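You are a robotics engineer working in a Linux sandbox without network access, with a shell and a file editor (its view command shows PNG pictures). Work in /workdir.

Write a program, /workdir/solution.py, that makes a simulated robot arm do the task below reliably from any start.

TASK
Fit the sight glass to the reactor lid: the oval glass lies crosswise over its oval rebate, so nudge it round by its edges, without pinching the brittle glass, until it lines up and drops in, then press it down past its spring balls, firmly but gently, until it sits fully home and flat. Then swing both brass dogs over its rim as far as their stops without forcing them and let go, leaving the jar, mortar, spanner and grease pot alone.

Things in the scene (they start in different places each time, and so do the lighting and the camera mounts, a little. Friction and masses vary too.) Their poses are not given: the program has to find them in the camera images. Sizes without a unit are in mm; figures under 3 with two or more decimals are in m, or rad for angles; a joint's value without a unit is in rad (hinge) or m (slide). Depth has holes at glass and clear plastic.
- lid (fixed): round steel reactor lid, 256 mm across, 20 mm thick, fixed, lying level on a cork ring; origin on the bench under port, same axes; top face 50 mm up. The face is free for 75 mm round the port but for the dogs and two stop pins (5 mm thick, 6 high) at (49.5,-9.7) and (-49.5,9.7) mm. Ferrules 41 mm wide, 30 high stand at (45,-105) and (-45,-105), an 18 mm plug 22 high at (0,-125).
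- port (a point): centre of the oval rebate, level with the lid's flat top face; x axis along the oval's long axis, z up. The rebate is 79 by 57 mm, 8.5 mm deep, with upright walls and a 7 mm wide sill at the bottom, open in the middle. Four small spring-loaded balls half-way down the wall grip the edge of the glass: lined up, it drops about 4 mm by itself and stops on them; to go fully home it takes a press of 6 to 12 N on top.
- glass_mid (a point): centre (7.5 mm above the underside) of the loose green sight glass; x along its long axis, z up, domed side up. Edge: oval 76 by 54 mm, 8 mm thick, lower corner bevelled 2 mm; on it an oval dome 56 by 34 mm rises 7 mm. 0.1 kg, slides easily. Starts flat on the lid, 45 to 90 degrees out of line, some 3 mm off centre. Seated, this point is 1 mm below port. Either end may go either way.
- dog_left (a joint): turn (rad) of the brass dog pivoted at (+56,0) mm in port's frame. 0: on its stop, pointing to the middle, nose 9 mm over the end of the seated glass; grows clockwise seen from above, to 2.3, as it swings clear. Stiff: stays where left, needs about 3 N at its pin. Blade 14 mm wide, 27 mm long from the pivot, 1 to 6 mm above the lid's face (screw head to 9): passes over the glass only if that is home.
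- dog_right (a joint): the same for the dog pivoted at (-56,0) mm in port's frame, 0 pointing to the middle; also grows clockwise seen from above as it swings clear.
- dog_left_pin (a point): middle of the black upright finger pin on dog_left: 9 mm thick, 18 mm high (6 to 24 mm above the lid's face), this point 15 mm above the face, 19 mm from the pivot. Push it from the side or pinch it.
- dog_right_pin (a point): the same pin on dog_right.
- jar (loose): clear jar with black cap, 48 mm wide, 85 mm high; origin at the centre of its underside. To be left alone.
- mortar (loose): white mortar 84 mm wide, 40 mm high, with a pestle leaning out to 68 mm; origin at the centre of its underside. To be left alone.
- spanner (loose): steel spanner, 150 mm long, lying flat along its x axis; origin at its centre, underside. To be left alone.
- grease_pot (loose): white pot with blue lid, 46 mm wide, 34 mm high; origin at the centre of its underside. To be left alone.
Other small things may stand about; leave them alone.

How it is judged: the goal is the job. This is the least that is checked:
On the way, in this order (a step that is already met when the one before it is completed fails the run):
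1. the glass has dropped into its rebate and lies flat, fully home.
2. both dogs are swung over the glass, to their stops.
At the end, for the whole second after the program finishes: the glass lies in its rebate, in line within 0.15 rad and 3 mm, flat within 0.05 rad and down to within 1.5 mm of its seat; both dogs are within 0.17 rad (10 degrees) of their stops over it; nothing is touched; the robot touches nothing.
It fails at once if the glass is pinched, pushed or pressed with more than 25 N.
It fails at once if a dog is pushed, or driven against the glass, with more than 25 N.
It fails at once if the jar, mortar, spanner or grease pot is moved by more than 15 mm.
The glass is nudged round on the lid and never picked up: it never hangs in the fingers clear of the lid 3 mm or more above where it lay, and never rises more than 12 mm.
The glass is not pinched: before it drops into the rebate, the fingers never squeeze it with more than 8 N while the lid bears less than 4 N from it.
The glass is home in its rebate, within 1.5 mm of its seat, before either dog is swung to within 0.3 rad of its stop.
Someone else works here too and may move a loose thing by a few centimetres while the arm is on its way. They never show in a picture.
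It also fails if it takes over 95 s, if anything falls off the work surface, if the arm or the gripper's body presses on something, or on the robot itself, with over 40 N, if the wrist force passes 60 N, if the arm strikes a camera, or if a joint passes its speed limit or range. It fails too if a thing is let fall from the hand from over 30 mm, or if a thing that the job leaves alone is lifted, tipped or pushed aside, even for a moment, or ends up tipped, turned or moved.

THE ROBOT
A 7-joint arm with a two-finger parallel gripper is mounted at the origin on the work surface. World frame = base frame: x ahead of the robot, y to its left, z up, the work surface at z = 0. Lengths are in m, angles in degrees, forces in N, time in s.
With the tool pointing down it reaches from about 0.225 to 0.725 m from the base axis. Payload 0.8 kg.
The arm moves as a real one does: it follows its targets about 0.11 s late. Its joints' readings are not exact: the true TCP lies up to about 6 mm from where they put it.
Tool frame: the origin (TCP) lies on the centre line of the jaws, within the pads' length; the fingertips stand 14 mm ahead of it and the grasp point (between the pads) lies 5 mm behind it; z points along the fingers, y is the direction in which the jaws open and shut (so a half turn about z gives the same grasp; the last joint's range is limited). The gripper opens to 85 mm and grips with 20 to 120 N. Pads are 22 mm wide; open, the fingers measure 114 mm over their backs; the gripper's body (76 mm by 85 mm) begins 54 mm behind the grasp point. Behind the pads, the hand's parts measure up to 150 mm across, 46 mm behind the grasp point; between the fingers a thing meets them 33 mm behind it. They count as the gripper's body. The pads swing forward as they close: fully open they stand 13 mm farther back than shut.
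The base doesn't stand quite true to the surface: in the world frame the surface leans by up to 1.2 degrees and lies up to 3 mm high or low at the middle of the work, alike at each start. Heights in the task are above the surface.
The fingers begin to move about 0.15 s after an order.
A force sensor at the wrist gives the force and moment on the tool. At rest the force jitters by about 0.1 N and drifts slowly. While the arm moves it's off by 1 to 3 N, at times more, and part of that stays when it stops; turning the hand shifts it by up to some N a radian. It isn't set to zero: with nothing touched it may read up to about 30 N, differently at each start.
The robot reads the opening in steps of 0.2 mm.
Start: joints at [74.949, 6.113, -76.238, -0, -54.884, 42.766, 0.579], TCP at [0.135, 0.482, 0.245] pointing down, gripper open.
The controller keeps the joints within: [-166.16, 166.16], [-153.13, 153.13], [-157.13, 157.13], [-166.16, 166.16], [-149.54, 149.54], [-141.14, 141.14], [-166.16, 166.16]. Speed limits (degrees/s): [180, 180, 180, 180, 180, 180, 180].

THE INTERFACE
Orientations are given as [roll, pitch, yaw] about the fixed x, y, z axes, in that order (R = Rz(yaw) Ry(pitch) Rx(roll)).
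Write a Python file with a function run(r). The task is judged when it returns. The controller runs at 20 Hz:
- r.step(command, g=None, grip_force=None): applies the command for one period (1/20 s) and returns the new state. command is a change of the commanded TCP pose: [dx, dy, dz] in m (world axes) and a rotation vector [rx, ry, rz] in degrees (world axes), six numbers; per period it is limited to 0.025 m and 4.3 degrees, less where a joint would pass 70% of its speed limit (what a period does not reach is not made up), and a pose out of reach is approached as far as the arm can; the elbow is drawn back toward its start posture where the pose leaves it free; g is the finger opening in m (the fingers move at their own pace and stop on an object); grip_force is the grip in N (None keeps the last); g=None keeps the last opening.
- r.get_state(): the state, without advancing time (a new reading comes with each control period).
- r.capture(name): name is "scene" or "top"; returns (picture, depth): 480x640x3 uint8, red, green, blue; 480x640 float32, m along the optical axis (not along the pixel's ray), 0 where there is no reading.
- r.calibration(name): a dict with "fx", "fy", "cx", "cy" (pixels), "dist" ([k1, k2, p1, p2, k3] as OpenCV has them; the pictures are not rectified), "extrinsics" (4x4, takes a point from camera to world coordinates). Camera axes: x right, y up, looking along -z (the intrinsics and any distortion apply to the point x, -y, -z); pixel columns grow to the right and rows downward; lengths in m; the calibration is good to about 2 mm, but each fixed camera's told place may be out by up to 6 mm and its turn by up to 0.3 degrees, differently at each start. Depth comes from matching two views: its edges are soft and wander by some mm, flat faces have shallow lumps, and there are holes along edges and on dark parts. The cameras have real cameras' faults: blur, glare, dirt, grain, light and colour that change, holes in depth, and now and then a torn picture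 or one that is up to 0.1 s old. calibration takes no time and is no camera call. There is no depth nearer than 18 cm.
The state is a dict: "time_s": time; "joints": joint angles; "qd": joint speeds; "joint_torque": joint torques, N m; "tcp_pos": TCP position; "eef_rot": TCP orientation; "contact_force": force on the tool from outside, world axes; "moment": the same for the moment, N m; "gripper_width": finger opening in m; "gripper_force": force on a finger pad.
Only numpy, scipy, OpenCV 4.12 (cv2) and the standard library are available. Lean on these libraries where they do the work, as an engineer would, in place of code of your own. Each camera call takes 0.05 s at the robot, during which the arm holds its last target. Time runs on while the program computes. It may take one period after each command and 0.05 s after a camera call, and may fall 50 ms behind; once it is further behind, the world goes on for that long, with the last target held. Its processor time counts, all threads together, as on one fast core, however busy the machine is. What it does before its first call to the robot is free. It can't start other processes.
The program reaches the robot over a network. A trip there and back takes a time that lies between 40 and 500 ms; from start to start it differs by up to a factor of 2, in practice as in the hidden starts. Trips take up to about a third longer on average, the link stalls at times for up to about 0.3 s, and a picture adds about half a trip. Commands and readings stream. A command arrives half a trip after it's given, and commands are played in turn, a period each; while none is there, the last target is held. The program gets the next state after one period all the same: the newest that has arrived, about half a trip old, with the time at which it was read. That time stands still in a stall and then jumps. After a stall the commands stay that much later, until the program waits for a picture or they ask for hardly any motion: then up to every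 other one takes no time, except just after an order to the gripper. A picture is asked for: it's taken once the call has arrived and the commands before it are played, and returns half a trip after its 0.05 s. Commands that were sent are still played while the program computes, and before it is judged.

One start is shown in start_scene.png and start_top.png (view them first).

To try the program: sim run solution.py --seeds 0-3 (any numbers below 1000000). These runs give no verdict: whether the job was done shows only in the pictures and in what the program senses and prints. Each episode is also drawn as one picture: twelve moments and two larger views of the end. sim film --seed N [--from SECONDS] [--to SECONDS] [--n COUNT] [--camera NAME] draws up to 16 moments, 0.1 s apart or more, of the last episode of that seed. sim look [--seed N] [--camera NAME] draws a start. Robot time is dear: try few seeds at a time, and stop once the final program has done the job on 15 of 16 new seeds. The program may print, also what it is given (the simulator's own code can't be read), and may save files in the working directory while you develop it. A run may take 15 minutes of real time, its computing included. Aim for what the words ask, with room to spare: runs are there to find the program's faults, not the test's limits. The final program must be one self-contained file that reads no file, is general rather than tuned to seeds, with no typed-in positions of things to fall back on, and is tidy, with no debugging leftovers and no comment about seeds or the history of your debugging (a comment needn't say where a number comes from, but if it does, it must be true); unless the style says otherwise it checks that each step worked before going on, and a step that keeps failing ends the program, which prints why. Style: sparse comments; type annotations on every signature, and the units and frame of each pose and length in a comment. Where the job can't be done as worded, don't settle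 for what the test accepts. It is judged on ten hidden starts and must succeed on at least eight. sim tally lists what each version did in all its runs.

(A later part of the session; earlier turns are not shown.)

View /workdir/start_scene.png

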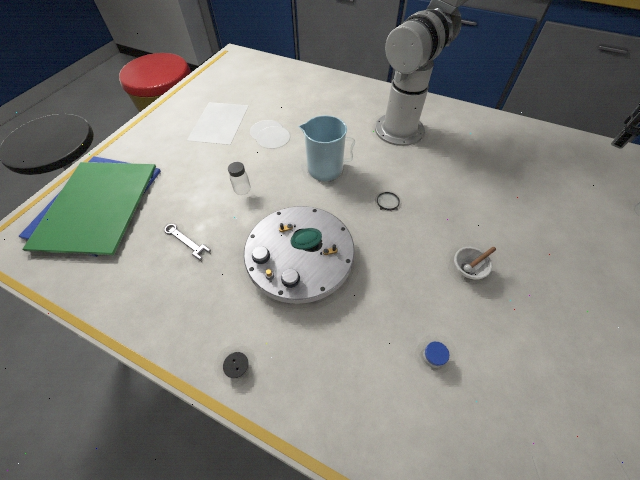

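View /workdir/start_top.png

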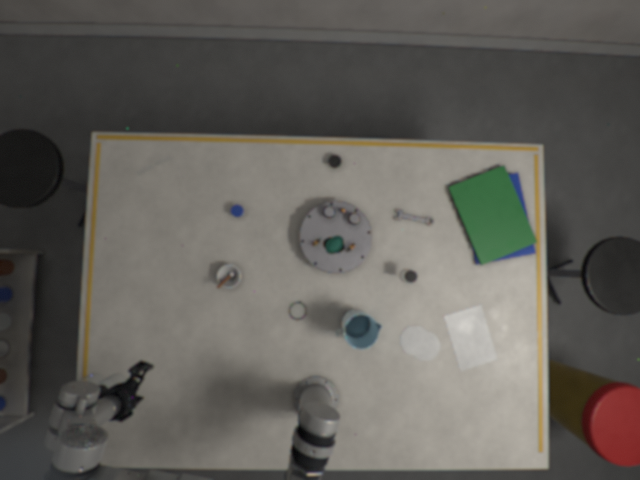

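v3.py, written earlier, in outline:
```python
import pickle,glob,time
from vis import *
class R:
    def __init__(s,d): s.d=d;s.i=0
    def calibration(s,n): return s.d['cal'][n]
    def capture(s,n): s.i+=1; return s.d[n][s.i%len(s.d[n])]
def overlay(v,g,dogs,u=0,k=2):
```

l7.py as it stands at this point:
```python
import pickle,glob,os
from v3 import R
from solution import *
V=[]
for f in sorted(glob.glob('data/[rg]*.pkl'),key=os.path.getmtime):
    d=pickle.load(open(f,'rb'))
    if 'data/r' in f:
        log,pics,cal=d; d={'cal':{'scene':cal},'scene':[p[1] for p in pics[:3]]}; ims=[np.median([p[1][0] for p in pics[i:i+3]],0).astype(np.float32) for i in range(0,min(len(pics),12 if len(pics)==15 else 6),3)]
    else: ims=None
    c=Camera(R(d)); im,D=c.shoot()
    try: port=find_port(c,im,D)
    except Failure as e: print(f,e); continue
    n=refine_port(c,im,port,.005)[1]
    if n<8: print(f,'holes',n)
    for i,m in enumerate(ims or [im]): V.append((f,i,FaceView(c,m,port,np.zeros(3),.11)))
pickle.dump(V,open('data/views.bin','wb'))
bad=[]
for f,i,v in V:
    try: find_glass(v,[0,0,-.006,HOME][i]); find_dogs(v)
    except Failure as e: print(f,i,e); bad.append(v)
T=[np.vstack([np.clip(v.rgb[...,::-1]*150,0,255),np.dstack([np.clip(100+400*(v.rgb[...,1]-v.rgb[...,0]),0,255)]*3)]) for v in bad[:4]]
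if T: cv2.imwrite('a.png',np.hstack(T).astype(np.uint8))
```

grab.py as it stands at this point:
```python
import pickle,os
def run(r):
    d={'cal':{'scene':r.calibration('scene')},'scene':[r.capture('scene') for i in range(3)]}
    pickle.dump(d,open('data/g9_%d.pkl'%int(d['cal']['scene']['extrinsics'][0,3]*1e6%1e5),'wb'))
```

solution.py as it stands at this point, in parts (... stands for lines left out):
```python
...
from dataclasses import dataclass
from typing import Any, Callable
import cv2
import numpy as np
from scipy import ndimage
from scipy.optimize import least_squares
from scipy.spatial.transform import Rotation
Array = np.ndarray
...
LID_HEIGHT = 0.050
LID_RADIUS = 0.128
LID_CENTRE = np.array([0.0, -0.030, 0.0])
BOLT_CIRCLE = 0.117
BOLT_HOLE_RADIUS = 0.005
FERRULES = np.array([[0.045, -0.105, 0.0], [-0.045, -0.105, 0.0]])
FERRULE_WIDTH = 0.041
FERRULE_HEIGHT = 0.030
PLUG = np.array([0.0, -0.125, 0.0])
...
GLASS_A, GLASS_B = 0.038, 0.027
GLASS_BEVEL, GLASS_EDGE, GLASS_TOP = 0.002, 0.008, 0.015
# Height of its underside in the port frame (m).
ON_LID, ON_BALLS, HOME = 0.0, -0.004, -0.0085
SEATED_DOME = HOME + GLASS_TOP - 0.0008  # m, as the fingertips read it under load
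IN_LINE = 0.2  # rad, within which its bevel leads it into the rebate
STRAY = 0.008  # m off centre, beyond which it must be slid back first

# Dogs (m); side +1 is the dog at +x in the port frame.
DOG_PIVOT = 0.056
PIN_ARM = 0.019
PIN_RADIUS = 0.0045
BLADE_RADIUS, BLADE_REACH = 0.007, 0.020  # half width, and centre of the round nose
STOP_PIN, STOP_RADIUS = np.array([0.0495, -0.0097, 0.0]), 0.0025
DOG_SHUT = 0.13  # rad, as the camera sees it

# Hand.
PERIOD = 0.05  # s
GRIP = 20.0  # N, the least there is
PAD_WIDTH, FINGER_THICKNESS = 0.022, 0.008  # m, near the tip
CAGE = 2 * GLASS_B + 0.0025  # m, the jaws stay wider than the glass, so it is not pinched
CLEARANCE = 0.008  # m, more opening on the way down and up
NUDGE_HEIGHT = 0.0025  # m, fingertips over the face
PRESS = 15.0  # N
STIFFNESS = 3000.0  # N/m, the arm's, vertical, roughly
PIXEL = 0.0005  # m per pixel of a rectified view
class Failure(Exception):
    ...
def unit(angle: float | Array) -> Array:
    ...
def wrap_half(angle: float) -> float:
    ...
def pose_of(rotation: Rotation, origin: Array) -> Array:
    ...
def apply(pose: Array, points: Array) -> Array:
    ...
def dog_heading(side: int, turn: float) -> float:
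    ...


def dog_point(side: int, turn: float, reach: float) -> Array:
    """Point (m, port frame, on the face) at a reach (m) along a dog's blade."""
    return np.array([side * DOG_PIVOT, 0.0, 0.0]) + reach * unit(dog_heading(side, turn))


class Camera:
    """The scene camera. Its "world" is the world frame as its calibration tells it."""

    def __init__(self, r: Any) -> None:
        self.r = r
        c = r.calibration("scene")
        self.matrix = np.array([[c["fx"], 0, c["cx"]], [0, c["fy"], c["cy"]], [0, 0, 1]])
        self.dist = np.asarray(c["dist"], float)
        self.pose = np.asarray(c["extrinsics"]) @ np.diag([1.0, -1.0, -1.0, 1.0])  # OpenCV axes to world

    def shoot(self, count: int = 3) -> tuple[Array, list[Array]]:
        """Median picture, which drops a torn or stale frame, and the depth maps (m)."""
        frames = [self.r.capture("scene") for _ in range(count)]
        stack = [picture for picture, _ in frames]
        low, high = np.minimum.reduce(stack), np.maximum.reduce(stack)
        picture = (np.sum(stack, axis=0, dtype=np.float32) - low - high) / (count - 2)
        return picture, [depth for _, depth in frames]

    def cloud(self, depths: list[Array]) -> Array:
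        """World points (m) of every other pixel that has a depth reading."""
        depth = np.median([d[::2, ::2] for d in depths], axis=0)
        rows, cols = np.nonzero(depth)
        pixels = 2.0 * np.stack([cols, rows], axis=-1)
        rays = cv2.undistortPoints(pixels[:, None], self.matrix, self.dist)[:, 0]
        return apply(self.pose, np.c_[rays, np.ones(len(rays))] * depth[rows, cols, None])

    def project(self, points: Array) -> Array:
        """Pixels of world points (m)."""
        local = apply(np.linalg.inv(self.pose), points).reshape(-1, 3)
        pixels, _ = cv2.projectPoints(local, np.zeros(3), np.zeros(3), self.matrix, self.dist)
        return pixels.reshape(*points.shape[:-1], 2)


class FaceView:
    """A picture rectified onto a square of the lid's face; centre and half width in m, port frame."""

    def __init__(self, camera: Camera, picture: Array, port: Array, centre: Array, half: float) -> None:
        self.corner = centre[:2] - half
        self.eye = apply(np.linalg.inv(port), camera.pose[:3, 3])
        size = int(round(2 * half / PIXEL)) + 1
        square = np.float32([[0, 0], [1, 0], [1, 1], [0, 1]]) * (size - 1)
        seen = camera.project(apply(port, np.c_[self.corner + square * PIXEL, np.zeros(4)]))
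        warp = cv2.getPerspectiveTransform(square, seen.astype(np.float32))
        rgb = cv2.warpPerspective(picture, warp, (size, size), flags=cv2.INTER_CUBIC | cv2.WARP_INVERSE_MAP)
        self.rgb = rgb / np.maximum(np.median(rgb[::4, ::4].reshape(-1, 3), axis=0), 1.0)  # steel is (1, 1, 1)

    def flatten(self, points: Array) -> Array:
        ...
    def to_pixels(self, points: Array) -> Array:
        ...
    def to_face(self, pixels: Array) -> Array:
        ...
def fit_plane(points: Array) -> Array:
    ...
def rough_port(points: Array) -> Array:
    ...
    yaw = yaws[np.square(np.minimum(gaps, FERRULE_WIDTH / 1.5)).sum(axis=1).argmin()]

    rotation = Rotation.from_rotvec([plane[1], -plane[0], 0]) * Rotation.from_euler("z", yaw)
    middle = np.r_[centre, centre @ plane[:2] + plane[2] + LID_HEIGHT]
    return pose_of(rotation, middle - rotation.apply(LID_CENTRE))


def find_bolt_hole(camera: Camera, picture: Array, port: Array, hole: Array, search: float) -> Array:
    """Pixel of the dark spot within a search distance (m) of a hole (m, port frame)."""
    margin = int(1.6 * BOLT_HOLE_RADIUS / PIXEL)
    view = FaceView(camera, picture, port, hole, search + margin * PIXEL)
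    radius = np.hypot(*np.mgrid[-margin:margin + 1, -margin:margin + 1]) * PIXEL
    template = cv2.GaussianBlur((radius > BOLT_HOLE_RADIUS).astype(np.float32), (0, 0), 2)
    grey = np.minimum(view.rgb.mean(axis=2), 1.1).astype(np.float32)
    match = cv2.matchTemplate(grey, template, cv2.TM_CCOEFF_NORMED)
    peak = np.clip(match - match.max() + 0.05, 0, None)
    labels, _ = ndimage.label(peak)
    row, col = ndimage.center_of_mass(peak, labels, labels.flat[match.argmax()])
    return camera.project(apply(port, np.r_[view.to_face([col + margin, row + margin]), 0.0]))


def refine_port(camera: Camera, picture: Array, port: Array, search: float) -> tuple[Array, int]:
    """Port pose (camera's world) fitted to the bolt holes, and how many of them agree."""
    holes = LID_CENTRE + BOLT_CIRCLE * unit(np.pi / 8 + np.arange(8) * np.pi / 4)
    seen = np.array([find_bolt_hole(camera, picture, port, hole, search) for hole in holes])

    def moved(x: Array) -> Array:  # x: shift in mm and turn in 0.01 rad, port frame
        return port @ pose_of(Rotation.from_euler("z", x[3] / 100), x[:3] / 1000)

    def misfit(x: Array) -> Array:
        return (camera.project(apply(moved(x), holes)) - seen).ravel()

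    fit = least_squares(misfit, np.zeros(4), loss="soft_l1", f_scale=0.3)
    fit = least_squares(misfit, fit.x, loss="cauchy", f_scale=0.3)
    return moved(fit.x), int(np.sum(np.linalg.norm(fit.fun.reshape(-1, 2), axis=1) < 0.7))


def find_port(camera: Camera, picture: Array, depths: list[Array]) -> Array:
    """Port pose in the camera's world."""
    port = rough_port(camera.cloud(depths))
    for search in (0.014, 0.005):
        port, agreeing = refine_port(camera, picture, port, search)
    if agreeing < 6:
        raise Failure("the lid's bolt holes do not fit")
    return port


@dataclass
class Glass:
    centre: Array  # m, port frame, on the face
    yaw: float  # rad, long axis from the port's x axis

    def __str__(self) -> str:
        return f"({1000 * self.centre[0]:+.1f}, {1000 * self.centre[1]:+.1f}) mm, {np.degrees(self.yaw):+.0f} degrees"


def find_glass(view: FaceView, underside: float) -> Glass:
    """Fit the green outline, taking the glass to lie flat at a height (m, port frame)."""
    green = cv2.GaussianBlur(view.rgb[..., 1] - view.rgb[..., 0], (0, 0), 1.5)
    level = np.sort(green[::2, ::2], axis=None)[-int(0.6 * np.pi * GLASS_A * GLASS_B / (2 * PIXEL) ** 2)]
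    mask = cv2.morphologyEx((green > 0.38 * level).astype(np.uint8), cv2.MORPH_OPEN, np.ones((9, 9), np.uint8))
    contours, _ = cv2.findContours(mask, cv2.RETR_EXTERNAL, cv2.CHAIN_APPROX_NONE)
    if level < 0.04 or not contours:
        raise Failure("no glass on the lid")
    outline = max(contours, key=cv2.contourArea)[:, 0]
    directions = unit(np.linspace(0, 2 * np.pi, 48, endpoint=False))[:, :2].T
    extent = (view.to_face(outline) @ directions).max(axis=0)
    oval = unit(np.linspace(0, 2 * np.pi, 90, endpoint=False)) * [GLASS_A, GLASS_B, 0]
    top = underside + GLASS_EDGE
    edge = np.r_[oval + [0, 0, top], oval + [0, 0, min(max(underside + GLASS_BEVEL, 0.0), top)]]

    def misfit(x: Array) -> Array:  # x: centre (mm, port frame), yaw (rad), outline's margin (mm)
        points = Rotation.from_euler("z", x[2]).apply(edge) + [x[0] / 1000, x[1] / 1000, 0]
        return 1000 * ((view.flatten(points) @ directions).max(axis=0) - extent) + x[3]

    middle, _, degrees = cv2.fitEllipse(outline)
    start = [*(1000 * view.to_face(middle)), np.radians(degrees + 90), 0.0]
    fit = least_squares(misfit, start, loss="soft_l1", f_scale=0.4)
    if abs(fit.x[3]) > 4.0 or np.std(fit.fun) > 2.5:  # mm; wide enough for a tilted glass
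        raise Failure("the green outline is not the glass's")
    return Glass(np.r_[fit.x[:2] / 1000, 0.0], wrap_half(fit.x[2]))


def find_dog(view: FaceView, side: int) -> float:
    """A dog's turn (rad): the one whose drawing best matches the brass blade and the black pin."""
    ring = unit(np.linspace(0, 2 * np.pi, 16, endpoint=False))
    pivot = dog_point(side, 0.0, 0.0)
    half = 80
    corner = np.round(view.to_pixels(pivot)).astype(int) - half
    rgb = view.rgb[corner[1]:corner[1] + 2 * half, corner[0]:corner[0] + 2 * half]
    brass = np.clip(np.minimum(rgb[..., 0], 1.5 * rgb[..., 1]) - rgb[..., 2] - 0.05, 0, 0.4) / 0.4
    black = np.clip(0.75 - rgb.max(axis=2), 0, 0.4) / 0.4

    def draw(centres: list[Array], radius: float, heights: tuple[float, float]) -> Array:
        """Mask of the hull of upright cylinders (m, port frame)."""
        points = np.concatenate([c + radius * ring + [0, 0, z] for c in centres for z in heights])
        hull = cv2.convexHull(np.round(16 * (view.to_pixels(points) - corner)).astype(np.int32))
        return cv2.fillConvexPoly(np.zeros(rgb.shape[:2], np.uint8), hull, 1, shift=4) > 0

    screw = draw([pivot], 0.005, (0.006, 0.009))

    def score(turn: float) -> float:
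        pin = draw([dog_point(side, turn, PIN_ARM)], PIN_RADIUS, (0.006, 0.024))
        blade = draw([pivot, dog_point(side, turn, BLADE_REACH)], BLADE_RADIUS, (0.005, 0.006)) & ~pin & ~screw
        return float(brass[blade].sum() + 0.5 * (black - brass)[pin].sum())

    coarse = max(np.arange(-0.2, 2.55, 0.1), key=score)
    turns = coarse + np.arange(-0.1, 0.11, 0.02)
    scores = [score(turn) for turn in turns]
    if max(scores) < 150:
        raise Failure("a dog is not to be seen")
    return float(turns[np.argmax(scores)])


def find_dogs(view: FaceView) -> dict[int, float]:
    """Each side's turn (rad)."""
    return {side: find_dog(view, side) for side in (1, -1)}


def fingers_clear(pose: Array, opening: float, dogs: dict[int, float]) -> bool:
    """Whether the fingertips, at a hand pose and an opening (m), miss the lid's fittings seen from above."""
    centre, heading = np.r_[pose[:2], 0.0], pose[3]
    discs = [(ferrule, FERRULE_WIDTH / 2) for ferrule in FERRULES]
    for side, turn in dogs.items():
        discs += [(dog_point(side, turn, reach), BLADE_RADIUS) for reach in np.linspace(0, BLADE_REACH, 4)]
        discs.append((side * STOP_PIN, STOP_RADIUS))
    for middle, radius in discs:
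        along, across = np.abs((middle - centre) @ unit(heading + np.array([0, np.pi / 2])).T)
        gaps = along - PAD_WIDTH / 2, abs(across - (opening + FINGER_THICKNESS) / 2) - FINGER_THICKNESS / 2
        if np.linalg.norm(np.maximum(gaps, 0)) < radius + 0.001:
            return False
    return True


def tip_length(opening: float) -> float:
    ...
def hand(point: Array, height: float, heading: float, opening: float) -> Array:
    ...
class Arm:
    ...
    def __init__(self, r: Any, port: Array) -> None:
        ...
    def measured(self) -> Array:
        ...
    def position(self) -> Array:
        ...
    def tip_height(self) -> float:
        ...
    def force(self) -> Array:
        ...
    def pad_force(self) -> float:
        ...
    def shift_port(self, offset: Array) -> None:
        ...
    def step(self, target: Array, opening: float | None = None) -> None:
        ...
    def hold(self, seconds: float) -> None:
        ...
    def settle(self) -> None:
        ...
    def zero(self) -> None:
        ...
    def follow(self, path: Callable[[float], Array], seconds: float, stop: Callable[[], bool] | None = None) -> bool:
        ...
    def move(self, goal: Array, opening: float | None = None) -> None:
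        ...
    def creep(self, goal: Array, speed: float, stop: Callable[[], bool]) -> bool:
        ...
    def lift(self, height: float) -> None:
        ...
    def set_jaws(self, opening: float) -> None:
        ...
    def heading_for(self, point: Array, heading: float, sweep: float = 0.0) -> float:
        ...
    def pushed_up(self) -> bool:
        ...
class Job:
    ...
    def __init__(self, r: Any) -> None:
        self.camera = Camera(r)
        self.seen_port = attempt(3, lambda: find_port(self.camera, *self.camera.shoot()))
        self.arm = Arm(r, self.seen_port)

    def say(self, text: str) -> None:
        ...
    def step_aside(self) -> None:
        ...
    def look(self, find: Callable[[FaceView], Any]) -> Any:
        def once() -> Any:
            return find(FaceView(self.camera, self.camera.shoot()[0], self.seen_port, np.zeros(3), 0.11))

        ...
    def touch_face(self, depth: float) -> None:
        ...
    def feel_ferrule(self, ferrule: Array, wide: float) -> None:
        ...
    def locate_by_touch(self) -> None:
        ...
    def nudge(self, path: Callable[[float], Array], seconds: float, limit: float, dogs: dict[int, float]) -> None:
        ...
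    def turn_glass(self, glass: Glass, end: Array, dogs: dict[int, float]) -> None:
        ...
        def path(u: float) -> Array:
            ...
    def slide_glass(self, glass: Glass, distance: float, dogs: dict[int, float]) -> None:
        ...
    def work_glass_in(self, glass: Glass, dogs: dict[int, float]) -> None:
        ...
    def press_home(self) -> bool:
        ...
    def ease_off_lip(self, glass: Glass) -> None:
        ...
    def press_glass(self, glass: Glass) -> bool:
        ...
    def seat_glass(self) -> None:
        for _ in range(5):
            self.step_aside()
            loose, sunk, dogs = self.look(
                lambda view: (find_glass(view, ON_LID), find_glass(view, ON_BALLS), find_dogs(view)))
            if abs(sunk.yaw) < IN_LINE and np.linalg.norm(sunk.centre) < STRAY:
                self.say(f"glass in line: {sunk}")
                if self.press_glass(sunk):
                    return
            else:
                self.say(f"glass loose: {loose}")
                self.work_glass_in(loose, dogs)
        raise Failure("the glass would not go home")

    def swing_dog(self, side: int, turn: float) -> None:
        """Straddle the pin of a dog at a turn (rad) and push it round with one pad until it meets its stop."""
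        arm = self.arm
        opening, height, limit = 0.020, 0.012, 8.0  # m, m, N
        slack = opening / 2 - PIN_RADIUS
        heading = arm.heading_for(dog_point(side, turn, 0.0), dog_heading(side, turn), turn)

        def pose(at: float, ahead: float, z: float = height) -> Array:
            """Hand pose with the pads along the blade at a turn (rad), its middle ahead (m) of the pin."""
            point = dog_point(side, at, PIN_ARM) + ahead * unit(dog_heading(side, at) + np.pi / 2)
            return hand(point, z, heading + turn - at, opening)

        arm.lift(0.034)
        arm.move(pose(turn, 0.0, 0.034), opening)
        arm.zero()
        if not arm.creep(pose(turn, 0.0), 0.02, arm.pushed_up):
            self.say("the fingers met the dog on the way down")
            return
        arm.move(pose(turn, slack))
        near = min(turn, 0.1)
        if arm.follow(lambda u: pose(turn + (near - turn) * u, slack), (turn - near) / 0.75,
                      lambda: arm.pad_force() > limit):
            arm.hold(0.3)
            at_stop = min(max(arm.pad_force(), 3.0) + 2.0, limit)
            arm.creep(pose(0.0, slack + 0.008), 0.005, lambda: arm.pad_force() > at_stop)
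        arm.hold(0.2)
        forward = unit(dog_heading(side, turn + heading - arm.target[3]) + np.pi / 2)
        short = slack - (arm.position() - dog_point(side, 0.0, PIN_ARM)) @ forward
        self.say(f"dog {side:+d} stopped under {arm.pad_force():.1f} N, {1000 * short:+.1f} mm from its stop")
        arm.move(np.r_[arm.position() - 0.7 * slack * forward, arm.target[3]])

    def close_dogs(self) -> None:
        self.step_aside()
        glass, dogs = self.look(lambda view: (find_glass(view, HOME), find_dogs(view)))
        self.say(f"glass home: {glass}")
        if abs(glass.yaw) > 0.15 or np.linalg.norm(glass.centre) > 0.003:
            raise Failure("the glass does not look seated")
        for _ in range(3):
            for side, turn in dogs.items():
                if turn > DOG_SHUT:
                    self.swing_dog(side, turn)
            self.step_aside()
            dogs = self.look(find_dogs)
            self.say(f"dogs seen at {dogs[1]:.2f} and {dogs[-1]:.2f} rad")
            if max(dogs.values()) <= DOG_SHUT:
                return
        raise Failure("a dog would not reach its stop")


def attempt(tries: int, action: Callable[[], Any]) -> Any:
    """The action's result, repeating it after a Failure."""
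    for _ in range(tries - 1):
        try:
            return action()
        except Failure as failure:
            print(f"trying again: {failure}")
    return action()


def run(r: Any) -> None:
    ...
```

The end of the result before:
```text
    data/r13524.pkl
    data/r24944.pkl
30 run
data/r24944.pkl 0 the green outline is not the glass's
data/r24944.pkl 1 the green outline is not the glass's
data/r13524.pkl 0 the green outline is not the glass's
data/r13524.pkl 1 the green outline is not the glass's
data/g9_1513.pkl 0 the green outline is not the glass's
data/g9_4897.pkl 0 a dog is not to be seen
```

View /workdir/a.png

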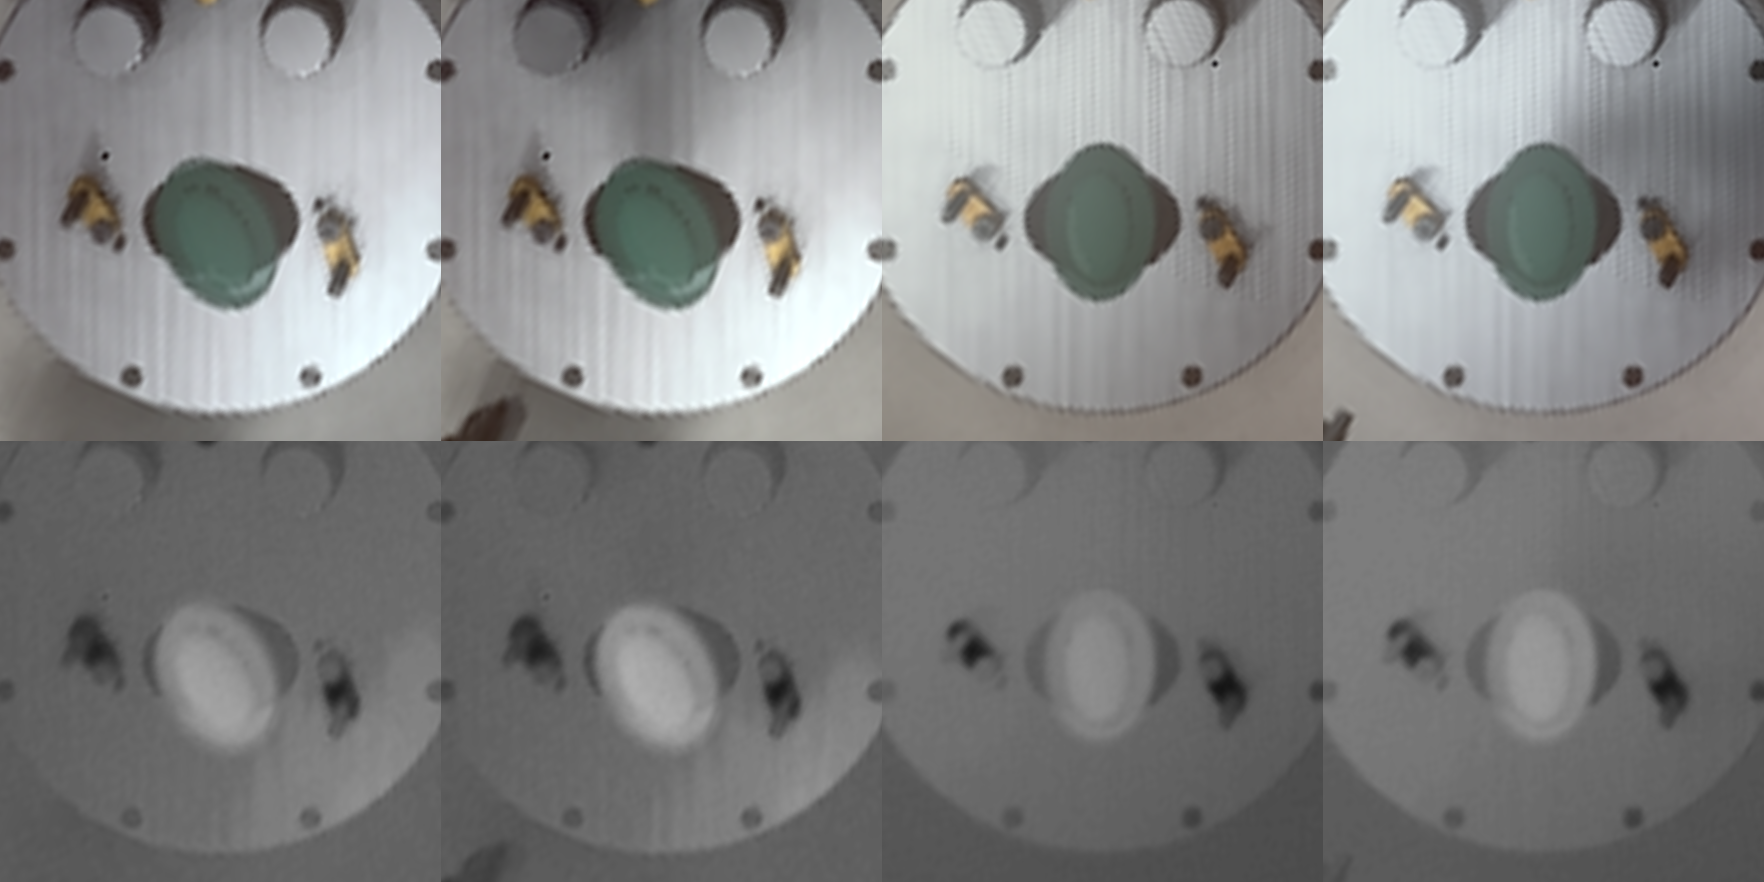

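```bash
cd /workdir; cat > l8.py <<'E'
import pickle
from solution import *
np.set_printoptions(precision=2,suppress=True,linewidth=200)
V=pickle.load(open('data/views.bin','rb')); src=open('solution.py').read()
def variant(*reps):
    s=src
    for a,b in reps:
        assert a in s,a
        s=s.replace(a,b)
    g={'__name__':'solution','O':[]};exec(s,g);return g
if __name__=='__main__':
  old="view.rgb[..., 1] - view.rgb[..., 0]";ref=None
  for e in(old,"view.rgb@np.float32([-.5,1,-.5])","view.rgb@np.float32([-.65,1,-.35])","view.rgb@np.float32([-.5,1,-.5])/(view.rgb[...,1]+.5)","view.rgb@np.float32([-.65,1,-.35])/(view.rgb[...,1]+.5)"):
   for th in('0.38','0.48'):
    g=variant((old,e),("0.38 * level",th+" * level"),("    if abs(fit.x[3]) > 4.0","    O.append([level,*fit.x,np.std(fit.fun)]);return\n    if abs(fit.x[3]) > 4.0"),("level < 0.04","level < 0.0"))
    for f,i,v in V: g['find_glass'](v,[0,0,-.006,HOME][i])
    O=np.array(g['O']); h=np.array([i==3 for f,i,v in V])
    print(e,th,'\n  level',np.percentile(O[:,0],[0,50]),'margin',np.percentile(O[:,4],[0,5,50,100]),'std',np.percentile(O[:,5],[50,90,97,100]),'home',O[h,1:3].mean(0),'start',O[[i==0 for f,i,v in V],1:3].mean(0))
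  g=variant(("    if max(scores) < 150:","    O.append(max(scores))\n    if 0:"))
  T=np.array([list(g['find_dogs'](v).values()) for f,i,v in V]);S=np.array(g['O']).reshape(-1,2);o=np.argsort(S.min(1))[:8];print(np.c_[S,T][o],T.min(),T.max())
  from v3 import overlay
  I=[overlay(V[k][2],None,T[k],0,1)[110:-110] for k in o];cv2.imwrite('a.png',np.vstack([np.hstack(I[:4]),np.hstack(I[4:])]))
E
python3 l8.py
```

View /workdir/a.png

```text
view.rgb[..., 1] - view.rgb[..., 0] 0.38 
  level [0.06 0.31] margin [-0.86 -0.53 -0.15 55.62] std [0.4  0.65 7.   7.37] home [ 1.19 -0.23] start [0.33 0.68]
view.rgb[..., 1] - view.rgb[..., 0] 0.48 
  level [0.06 0.31] margin [-1.49 -1.17 -0.77 53.17] std [ 0.42  0.66  5.99 10.48] home [ 1.18 -0.26] start [0.23 0.52]
view.rgb@np.float32([-.5,1,-.5]) 0.38 
  level [0.06 0.19] margin [-0.84 -0.6  -0.2  26.2 ] std [0.38 0.62 0.75 6.88] home [ 1.12 -0.24] start [-1.51 -0.51]
view.rgb@np.float32([-.5,1,-.5]) 0.48 
  level [0.06 0.19] margin [-1.44 -1.22 -0.79  9.38] std [0.4  0.68 0.83 7.19] home [ 1.16 -0.27] start [-1.98 -0.68]
view.rgb@np.float32([-.65,1,-.35]) 0.38 
  level [0.06 0.23] margin [-0.68 -0.54 -0.16 38.27] std [0.38 0.61 8.44 9.27] home [ 1.17 -0.24] start [0.02 0.4 ]
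view.rgb@np.float32([-.65,1,-.35]) 0.48 
  level [0.06 0.23] margin [-1.32 -1.16 -0.8  15.36] std [0.38 0.68 0.89 5.97] home [ 1.17 -0.26] start [-1.79 -0.64]
view.rgb@np.float32([-.5,1,-.5])/(view.rgb[...,1]+.5) 0.38 
  level [0.04 0.16] margin [-0.98 -0.8  -0.1   1.15] std [0.62 1.02 1.2  1.42] home [ 0.99 -0.13] start [0.01 0.36]
view.rgb@np.float32([-.5,1,-.5])/(view.rgb[...,1]+.5) 0.48 
  level [0.04 0.16] margin [-1.55 -1.39 -0.69  0.68] std [0.62 1.07 1.22 1.55] home [ 1.02 -0.13] start [0.01 0.38]
view.rgb@np.float32([-.65,1,-.35])/(view.rgb[...,1]+.5) 0.38 
  level [0.05 0.19] margin [-0.86 -0.79 -0.13  1.11] std [0.63 0.91 1.12 1.35] home [ 1.03 -0.13] start [0.   0.36]
view.rgb@np.float32([-.65,1,-.35])/(view.rgb[...,1]+.5) 0.48 
  level [0.05 0.19] margin [-1.48 -1.38 -0.7   0.66] std [0.61 1.06 1.14 1.43] home [ 1.04 -0.13] start [-0.    0.38]
[[  3.08 489.66   0.08   1.98]
 [215.43 317.16   2.08   2.28]
 [436.74 333.07   2.2    2.1 ]
 [697.08 452.3    2.12   2.34]
 [562.58 470.22   2.06   2.18]
 [714.85 515.16   2.06   2.34]
 [555.07 749.37   1.9    2.14]
 [782.48 600.41   1.98   2.06]] 0.08000000000000004 2.34
```

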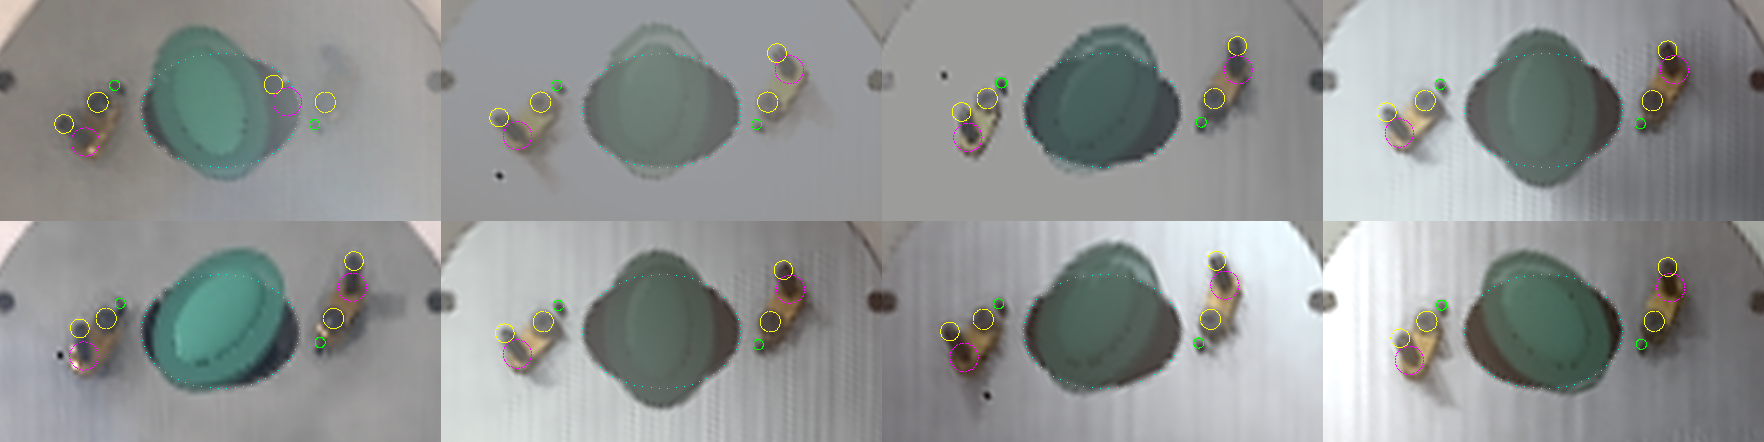

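```bash
cd /workdir; cat > l9.py <<'E'
import pickle,glob,os
from v3 import R,overlay
from l8 import *
old="view.rgb[..., 1] - view.rgb[..., 0]"
tail=("    if abs(fit.x[3]) > 4.0","    O.append([level,fit.x[3],np.std(fit.fun)])\n    if 0 and abs(fit.x[3]) > 4.0"),("or np.std(fit.fun) > 2.5",""),("level < 0.04","level < 0.0")
A=variant((old,"view.rgb@np.float32([-.5,1,-.5])"),*tail);B=variant((old,"view.rgb@np.float32([-.65,1,-.35])/(view.rgb[...,1]+.5)"),*tail);C=variant((old,"view.hole"),("0.38 * level","0.5"),*tail)
rows=[];I=[]
for f in sorted(glob.glob('data/[rg]*.pkl'),key=os.path.getmtime):
    d=pickle.load(open(f,'rb'))
    if 'data/r' in f: log,pics,cal=d; d={'cal':{'scene':cal},'scene':[p[1] for p in pics[:3]]}
    c=Camera(R(d)); im,D=c.shoot(); port=find_port(c,im,D); v=FaceView(c,im,port,np.zeros(3),.11)
    h=(np.median(D,0)==0).astype(np.float32); v.hole=FaceView(c,np.dstack([h]*3),port,np.zeros(3),.11).rgb[...,0]
    gs=[g['find_glass'](v,0) for g in(A,B,C)]
    e=lambda a,b:[*(1000*(a.centre-b.centre)[:2]),np.degrees(wrap_half(a.yaw-b.yaw))]
    rows.append(e(gs[0],gs[2])+e(gs[1],gs[2])+A['O'][-1]+B['O'][-1][1:]+C['O'][-1][1:])
    I.append(np.vstack([overlay(v,gs[2],[],0,1)[110:-110,80:-80],np.dstack([np.clip(v.hole*255,0,255).astype(np.uint8)]*3)[::-1][110:-110,80:-80]]))
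rows=np.array(rows);print(rows);o=np.argsort(rows[:,6])[:7]
o2=np.argsort(-rows[:,-1])[:7]
cv2.imwrite('a.png',np.vstack([np.hstack([I[k] for k in q]) for q in(o,o2)]))
E
python3 l9.py
```

View /workdir/a.png

```text
[[ -0.03  -0.01  -0.18   0.01  -0.11  -0.64   0.25  -0.13   0.25  -0.01   0.42   0.23   1.03]
 [ -0.11   0.89  -0.11  -0.1    0.74  -0.38   0.18  -0.4    0.6   -0.41   0.94   0.37   0.25]
 [ -0.16   0.35  -1.62  -0.11   0.27  -2.5    0.15  -0.32   0.24  -0.5    0.33   0.17   0.76]
 [ -0.48  -0.02   2.28  -0.26  -0.09   2.79   0.2    0.36   0.56   0.38   1.12   0.18   0.37]
 [ -0.87   0.24  -0.59  -0.79  -0.02  -1.     0.11  -0.46   0.27  -0.63   0.24   0.4    0.7 ]
 [ -0.22   0.35  -1.15  -0.01   0.19  -2.07   0.25   0.13   0.45   0.18   0.71   0.32   0.4 ]
 [ -0.21   0.38  -1.85  -0.18   0.31  -2.88   0.15  -0.32   0.24  -0.5    0.33   0.13   0.5 ]
 [  0.09  -0.17  -0.17   0.12  -0.14   0.94   0.2    0.18   0.6    0.17   0.91   0.17   0.35]
 [ -1.08   0.62  -1.13  -1.29   0.49  -2.9    0.16  -0.48   0.68  -0.61   1.04   0.62   2.18]
 [ -0.04   0.41  -1.27   0.3    0.23  -2.24   0.26  -0.03   0.47   0.03   0.68   0.35   0.4 ]
 [ -0.08   0.42   0.19   0.14   0.18   1.23   0.23  -0.16   0.29  -0.01   0.53   0.28   0.38]
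 [ -0.35   0.49  -0.99   0.06  -0.02  -3.07   0.09  -0.22   0.27  -0.69   0.47   0.33   0.46]
 [ -0.4    0.63   0.05  -0.22   0.45   1.87   0.22  -0.28   0.52  -0.09   0.84   0.33   0.32]
 [ -0.25   0.79   1.71  -0.1    0.6    2.69   0.2   -0.22   0.52  -0.1    0.77  -0.02   0.34]
 [ -0.86   0.24  -0.63  -0.79  -0.01  -1.04   0.11  -0.45   0.28  -0.63   0.24   0.4    0.7 ]
 [ -0.01   0.83  -1.94  -0.07   0.7   -2.41   0.13  -0.84   0.68  -0.86   0.89   0.38   0.34]
 [ -0.03   1.    -2.12  -0.11   0.85  -2.22   0.07  -0.61   0.31  -0.83   0.28   0.37   0.37]
 [-70.23 -48.75  18.03  -0.64   0.47  -2.29   0.06  26.2    6.88  -0.45   0.29   0.27   0.43]
 [ -0.99   0.95   0.13  -1.06   0.56  -2.43   0.11  -0.04   0.28  -0.77   0.87   0.41   0.76]
 [ -0.4    0.07  -3.53  -0.31   0.14  -3.45   0.06  -0.68   1.    -0.56   1.2    0.22   0.41]
 [  0.03   0.2    1.5    0.23   0.23   2.82   0.24  -0.09   0.55   0.09   0.72   0.08   0.68]
 [ -1.35   1.18  -3.79  -1.22   1.07  -3.53   0.09  -0.26   0.33  -0.73   0.74   0.73   2.23]
 [ -0.26  -0.03  -2.03  -0.4   -0.11  -3.1    0.2   -0.19   0.38  -0.15   0.71   0.18   0.37]
 [ -0.1    0.39  -0.71  -0.07   0.33  -3.19   0.22  -0.24   0.38  -0.11   0.76   0.3    0.77]
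 [ -0.84   1.19   1.44  -1.18   0.76   5.86   0.12  -0.1    0.76  -0.54   1.35   0.29   0.38]
 [ -0.23  -0.01  -1.02   0.01  -0.04  -2.2    0.24  -0.12   0.28   0.09   0.64   0.23   0.38]
 [ -0.2    0.03  -1.43  -0.14  -0.13  -1.27   0.19  -0.58   0.32  -0.67   0.43   0.11   0.39]
 [ -0.79   0.55  -1.54  -0.49   0.26  -0.91   0.13  -0.23   0.4   -0.18   0.51   0.3    0.32]
 [  0.11   0.54   1.11   0.44   0.27   1.15   0.11  -0.52   0.28  -0.81   0.29   0.34   0.41]
 [ -0.93   0.87  -2.74  -0.73   0.39  -1.95   0.13  -0.43   0.45  -0.55   0.85   0.57   1.42]
 [  0.08   0.01   0.69   0.16  -0.18   0.88   0.21  -0.26   0.46  -0.39   0.81   0.21   0.52]
 [  0.02   0.53  -0.65   0.03   0.41  -1.61   0.21  -0.14   0.32  -0.04   0.52   0.11   0.47]
 [ -0.2    0.8   -2.32  -0.28   0.52  -4.19   0.19  -0.28   0.24   0.01   0.49   0.57   0.78]
 [ -0.06   0.42  -0.15  -0.06   0.3    0.23   0.21  -0.15   0.45  -0.07   0.82   0.1    0.45]
 [ -0.33   0.36   0.61  -0.55   0.    -0.59   0.21  -0.21   0.62  -0.25   1.11   0.55   2.46]
 [ -0.19   0.59   1.72   0.13   0.42   2.88   0.17  -0.4    0.61  -0.41   1.01   0.23   0.32]
 [ -1.     0.29   2.84  -1.05   0.12   1.76   0.16  -0.29   0.3   -0.34   0.45   0.64   0.93]
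 [ -0.07   0.83  -1.2   -0.07   0.79  -3.52   0.07  -0.17   0.27  -0.34   0.74   0.27   0.38]
 [ -0.51   0.42   0.25  -0.47   0.29   1.29   0.21   0.01   0.64  -0.08   0.74   0.46   0.73]
 [  0.03   0.14  -1.65   0.02  -0.17  -2.65   0.22  -0.16   0.26  -0.01   0.52   0.08   0.38]
 [  0.46   0.42  -2.68   0.38   0.32  -2.29   0.26  -0.04   0.5   -0.09   0.81   0.42   1.2 ]
 [ -0.23   0.02  -1.27  -0.15  -0.01  -0.99   0.18  -0.19   0.27  -0.26   0.33   0.15   1.18]
 [ -0.1    0.17  -0.43   0.04   0.04   0.85   0.23  -0.15   0.34   0.04   0.61   0.17   0.35]
 [ -0.06  -0.02   2.39   0.14  -0.01   4.08   0.23  -0.2    0.42   0.05   0.67   0.15   0.35]
 [ -0.19   0.29  -2.22  -0.34   0.14  -4.71   0.21  -0.07   0.21   0.18   0.57   0.39   0.3 ]
 [  0.91   1.03  -3.54   1.     0.98  -1.45   0.18  -0.31   0.56  -0.33   0.81   1.     2.24]
 [ -0.3    0.82  -2.58  -0.33   0.72  -3.73   0.21  -0.36   0.53  -0.22   0.87   0.13   0.45]
 [  0.08   0.06  -0.07   0.13  -0.1    1.28   0.22  -0.09   0.4    0.1    0.68   0.1    0.42]]
```

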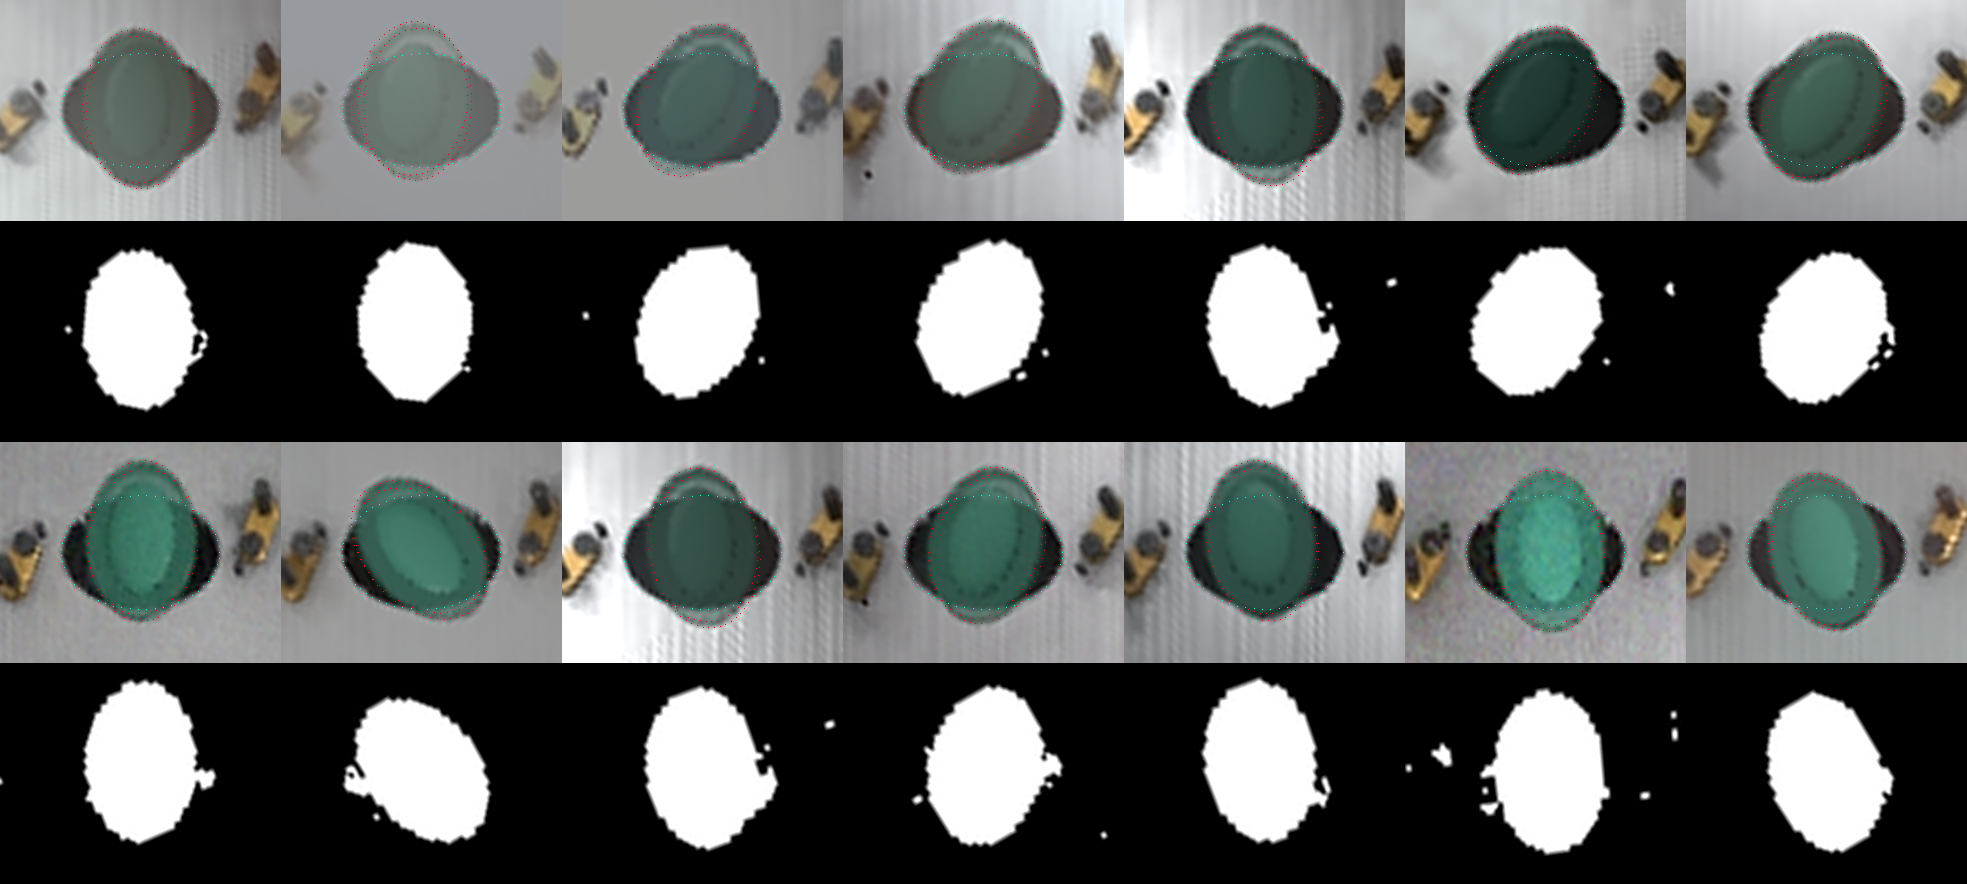

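```bash
cd /workdir; python3 - <<'E'
s=open('solution.py').read()
def rep(a,b,n=1):
    global s
    assert s.count(a)==n,(a,s.count(a))
    s=s.replace(a,b)
def between(a,b,new):
    global s
    i=s.index(a);j=s.index(b,i);s=s[:i]+new+s[j:]
rep('''class Camera:
''','''@dataclass
class Shot:
    picture: Array  # RGB
    depth: Array  # m along the optical axis, 0 where there is no reading


def median_of_three(a: Array, b: Array, c: Array) -> Array:
    return np.maximum(np.minimum(a, b), np.minimum(np.maximum(a, b), c)).astype(np.float32)


class Camera:
''')
between("    def shoot(","        rows, cols",'''    def shoot(self) -> Shot:
        """The median of three frames, which drops a torn or stale one."""
        pictures, depths = zip(*(self.r.capture("scene") for _ in range(3)))
        return Shot(median_of_three(*pictures), median_of_three(*depths))

    def cloud(self, shot: Shot) -> Array:
        """World points (m) of every other pixel that has a depth reading."""
        depth = shot.depth[::2, ::2]
''')
rep('"""A picture rectified','"""A shot rectified')
rep("camera: Camera, picture: Array, port","camera: Camera, shot: Shot, port",3)
between("        rgb = cv2.warpPerspective","        self.rgb =",'''        flags = cv2.INTER_LINEAR | cv2.WARP_INVERSE_MAP
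        self.holes = cv2.warpPerspective((shot.depth == 0).astype(np.float32), warp, (size, size), flags=flags)
        rgb = cv2.warpPerspective(shot.picture, warp, (size, size), flags=cv2.INTER_CUBIC | cv2.WARP_INVERSE_MAP)
''')
rep("(camera, picture, port","(camera, shot, port",3)
rep("picture: Array, depths: list[Array]) -> Array:","shot: Shot) -> Array:")
rep("camera.cloud(depths)","camera.cloud(shot)")
rep("*self.camera.shoot()","self.camera.shoot()")
rep("self.camera.shoot()[0]","self.camera.shoot()")
between('    """Fit the green outline','    outline = max(','''    """Fit the hole that the glass leaves in the depth picture, which glare does not spoil,
    taking its underside to lie level at a height (m, port frame)."""
    mask = (cv2.GaussianBlur(view.holes, (0, 0), 2) > 0.5).astype(np.uint8)
    disc = cv2.getStructuringElement(cv2.MORPH_ELLIPSE, (41, 41))  # sheds the small holes on dark parts
    contours, _ = cv2.findContours(cv2.morphologyEx(mask, cv2.MORPH_OPEN, disc), cv2.RETR_EXTERNAL,
                                   cv2.CHAIN_APPROX_NONE)
    contours = [c for c in contours if len(c) > 100 and np.linalg.norm(view.to_face(c.mean(axis=0))) < 0.08]
    if not contours:
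        raise Failure("no glass on the lid")
''')
rep("the green outline is not","the outline is not")
rep('''def find_dog(view: FaceView, side: int) -> float:
    """A dog's turn (rad): the one whose drawing best matches the brass blade and the black pin."""''','''def find_dog(view: FaceView, side: int) -> float | None:
    """The turn (rad) whose drawing best matches a dog's brass blade and black pin; None if glare hides it."""''')
rep('''    if max(scores) < 150:
        raise Failure("a dog is not to be seen")
    return float(turns[np.argmax(scores)])''','''    return float(turns[np.argmax(scores)]) if max(scores) > 300 else None''')
rep('''    """Each side's turn (rad)."""
    return {side: find_dog(view, side) for side in (1, -1)}''','''    """Turn (rad) by side, of the dogs that can be seen."""
    return {side: turn for side in SIDES if (turn := find_dog(view, side)) is not None}''')
rep('''    for side, turn in dogs.items():
        discs += [(dog_point(side, turn, reach), BLADE_RADIUS) for reach in np.linspace(0, BLADE_REACH, 4)]
        discs.append((side * STOP_PIN, STOP_RADIUS))
''','''    for side in SIDES:
        discs += [(side * STOP_PIN, STOP_RADIUS), (dog_point(side, 0.0, 0.0), BLADE_RADIUS)]
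    for side, turn in dogs.items():
        discs += [(dog_point(side, turn, u * BLADE_REACH), BLADE_RADIUS) for u in (0.5, 1.0)]
''')
rep("DOG_PIVOT = 0.056\n","SIDES = (1, -1)\nDOG_PIVOT = 0.056\nDOG_RANGE = 2.3  # rad\n")
rep("DOG_SHUT = 0.13","DOG_SHUT = 0.15")
between("    def swing_dog","def attempt(",'''    def swing_dog(self, side: int) -> bool:
        """Sweep one pad round from behind the dog's open limit, taking its pin along wherever it stands;
        True if the dog is then felt to be on its stop."""
        arm = self.arm
        opening, height = 0.036, 0.012  # m: the other finger stays clear of the pin, and both of the blade
        limit = 8.0  # N
        slack = opening / 2 - PIN_RADIUS
        heading = arm.heading_for(dog_point(side, 0.0, 0.0), dog_heading(side, DOG_RANGE), DOG_RANGE)

        def pose(turn: float, push: float, z: float = height) -> Array:
            """Hand pose with the pad along a blade at a turn (rad), a push (m) past touching the pin, z (m) up."""
            point = dog_point(side, turn, PIN_ARM) + (slack + push) * unit(dog_heading(side, turn) + np.pi / 2)
            return hand(point, z, heading + DOG_RANGE - turn, opening)

        arm.lift(0.034)
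        arm.move(pose(DOG_RANGE, -0.005, 0.034), opening)
        arm.zero()
        if not arm.creep(pose(DOG_RANGE, -0.005), 0.02, arm.pushed_up):
            self.say("the fingers met the dog on the way down")
            return False
        arm.move(pose(DOG_RANGE, 0.0))
        near, stopped = 0.1, False  # rad short of the stop, where it slows down
        if arm.follow(lambda u: pose(DOG_RANGE + (near - DOG_RANGE) * u, 0.0), 3.0, lambda: arm.pad_force() > limit):
            arm.hold(0.3)
            at_stop = min(max(arm.pad_force(), 3.0) + 2.0, limit)
            stopped = not arm.creep(pose(0.0, 0.008), 0.005, lambda: arm.pad_force() > at_stop)
        arm.hold(0.2)
        forward = unit(dog_heading(side, DOG_RANGE + heading - arm.target[3]) + np.pi / 2)
        short = slack - (arm.position() - dog_point(side, 0.0, PIN_ARM)) @ forward
        self.say(f"dog {side:+d} stopped under {arm.pad_force():.1f} N, {1000 * short:+.1f} mm from its stop")
        arm.move(np.r_[arm.position() - 0.005 * forward, arm.target[3]])
        return stopped and abs(short) < 0.002

    def close_dogs(self) -> None:
        self.step_aside()
        glass = self.look(lambda view: find_glass(view, HOME))
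        self.say(f"glass home: {glass}")
        if abs(glass.yaw) > 0.15 or np.linalg.norm(glass.centre) > 0.003:
            raise Failure("the glass does not look seated")
        still_open = list(SIDES)
        for _ in range(2):
            felt_open = [side for side in still_open if not self.swing_dog(side)]
            self.step_aside()
            seen = self.look(find_dogs)
            self.say("dogs seen at " + ", ".join(f"{side:+d}: {turn:.2f} rad" for side, turn in seen.items()))
            still_open = [side for side in SIDES if side in felt_open or seen.get(side, 0.0) > DOG_SHUT]
            if not still_open:
                return
        raise Failure("a dog would not reach its stop")


''')
open('solution.py','w').write(s)
E
sed -i 's/o if len(s.pics)<3 else (o\[0\],None)/o/' wrap.txt
cat > l10.py <<'E'
import pickle,glob,os,time
from v3 import R
from solution import *
src=open('solution.py').read().replace("    if abs(fit.x[3]) > 4.0","    O.append([*fit.x,np.std(fit.fun)])\n    if abs(fit.x[3]) > 4.0");g={'__name__':'solution','O':[]};exec(src,g)
np.set_printoptions(precision=2,suppress=True)
for f in sorted(glob.glob('data/[rg]*.pkl'),key=os.path.getmtime):
    d=pickle.load(open(f,'rb'))
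    if 'data/r' in f: log,pics,cal=d; d={'cal':{'scene':cal},'scene':[p[1] for p in pics[:3]]}
    c=Camera(R(d)); sh=c.shoot(); port=find_port(c,sh); t=time.time();v=FaceView(c,sh,port,np.zeros(3),.11); G=g['find_glass'](v,0); dogs=find_dogs(v)
    if len(dogs)<2 or not fingers_clear(hand(G.centre,0,G.yaw,CAGE),CAGE+CLEARANCE,dogs): print(f,dogs,G)
O=np.array(g['O']);print(len(O),np.percentile(O,[0,50,95,100],axis=0),time.time()-t)
E
python3 l10.py; cat solution.py wrap.txt > dev.py; sim run dev.py --seeds 109,113 | grep -v felt; python3 -c "
import pickle
for k in (4897,1513): print(pickle.load(open('data/g9_%d.pkl'%k,'rb'))['cal']['scene']['extrinsics'][0,3])"; ls -tr data | grep g9_ | grep -n -E "4897|1513"
```

```text
data/g9_8537.pkl {-1: 2.28} (-1.0, +2.1) mm, +85 degrees
data/g9_4897.pkl {-1: 1.98} (-2.0, +1.1) mm, -72 degrees
48 [[-2.79 -3.18  1.59 -0.39  0.22]
 [ 0.48 -0.12  4.01 -0.19  0.32]
 [ 2.52  2.63  4.61  0.05  0.68]
 [ 3.33  3.17  4.65  0.15  1.67]] 0.03487873077392578
seed 109: ran (66.38 s, 0.06 s of it while the program computed)
  peaks (forces smoothed over 0.04 s; joint_speed as a share of its limit): {'wrist_N': 14.91, 'joint_speed': 0.45}
  printed:
     18.8 s  glass loose: (+0.4, -2.0) mm, -89 degrees
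     31.4 s  glass in line: (+1.6, -2.0) mm, +4 degrees
     40.7 s  pressed with 14.3 N, dome -0.2 mm from home
     42.5 s  glass home: (+0.5, -1.0) mm, -1 degrees
     52.5 s  dog +1 stopped under 6.5 N, -0.1 mm from its stop
     62.5 s  dog -1 stopped under 5.9 N, -0.5 mm from its stop
     64.6 s  dogs seen at +1: 0.00 rad, -1: -0.12 rad
     64.6 s  done
    data/r13524.pkl
seed 113: ran (64.56 s, 0.06 s of it while the program computed)
  peaks (forces smoothed over 0.04 s; joint_speed as a share of its limit): {'wrist_N': 14.64, 'joint_speed': 0.42}
  printed:
     18.8 s  glass loose: (+0.1, +3.0) mm, +62 degrees
     30.8 s  glass in line: (+0.4, -2.4) mm, +1 degrees
     40.0 s  pressed with 14.3 N, dome -0.4 mm from home
     41.9 s  glass home: (+0.1, -0.5) mm, -1 degrees
     50.6 s  dog +1 stopped under 6.2 N, -0.4 mm from its stop
     60.7 s  dog -1 stopped under 6.3 N, -0.3 mm from its stop
     62.8 s  dogs seen at +1: -0.02 rad, -1: -0.08 rad
     62.8 s  done
    data/r24944.pkl
seed 109 drawn, picture: /workdir/pics/film_81_109.png
seed 113 drawn, picture: /workdir/pics/film_81_113.png
2 run
0.9048978440558005
0.9015134382210164
1:g9_1513.pkl
10:g9_4897.pkl
```

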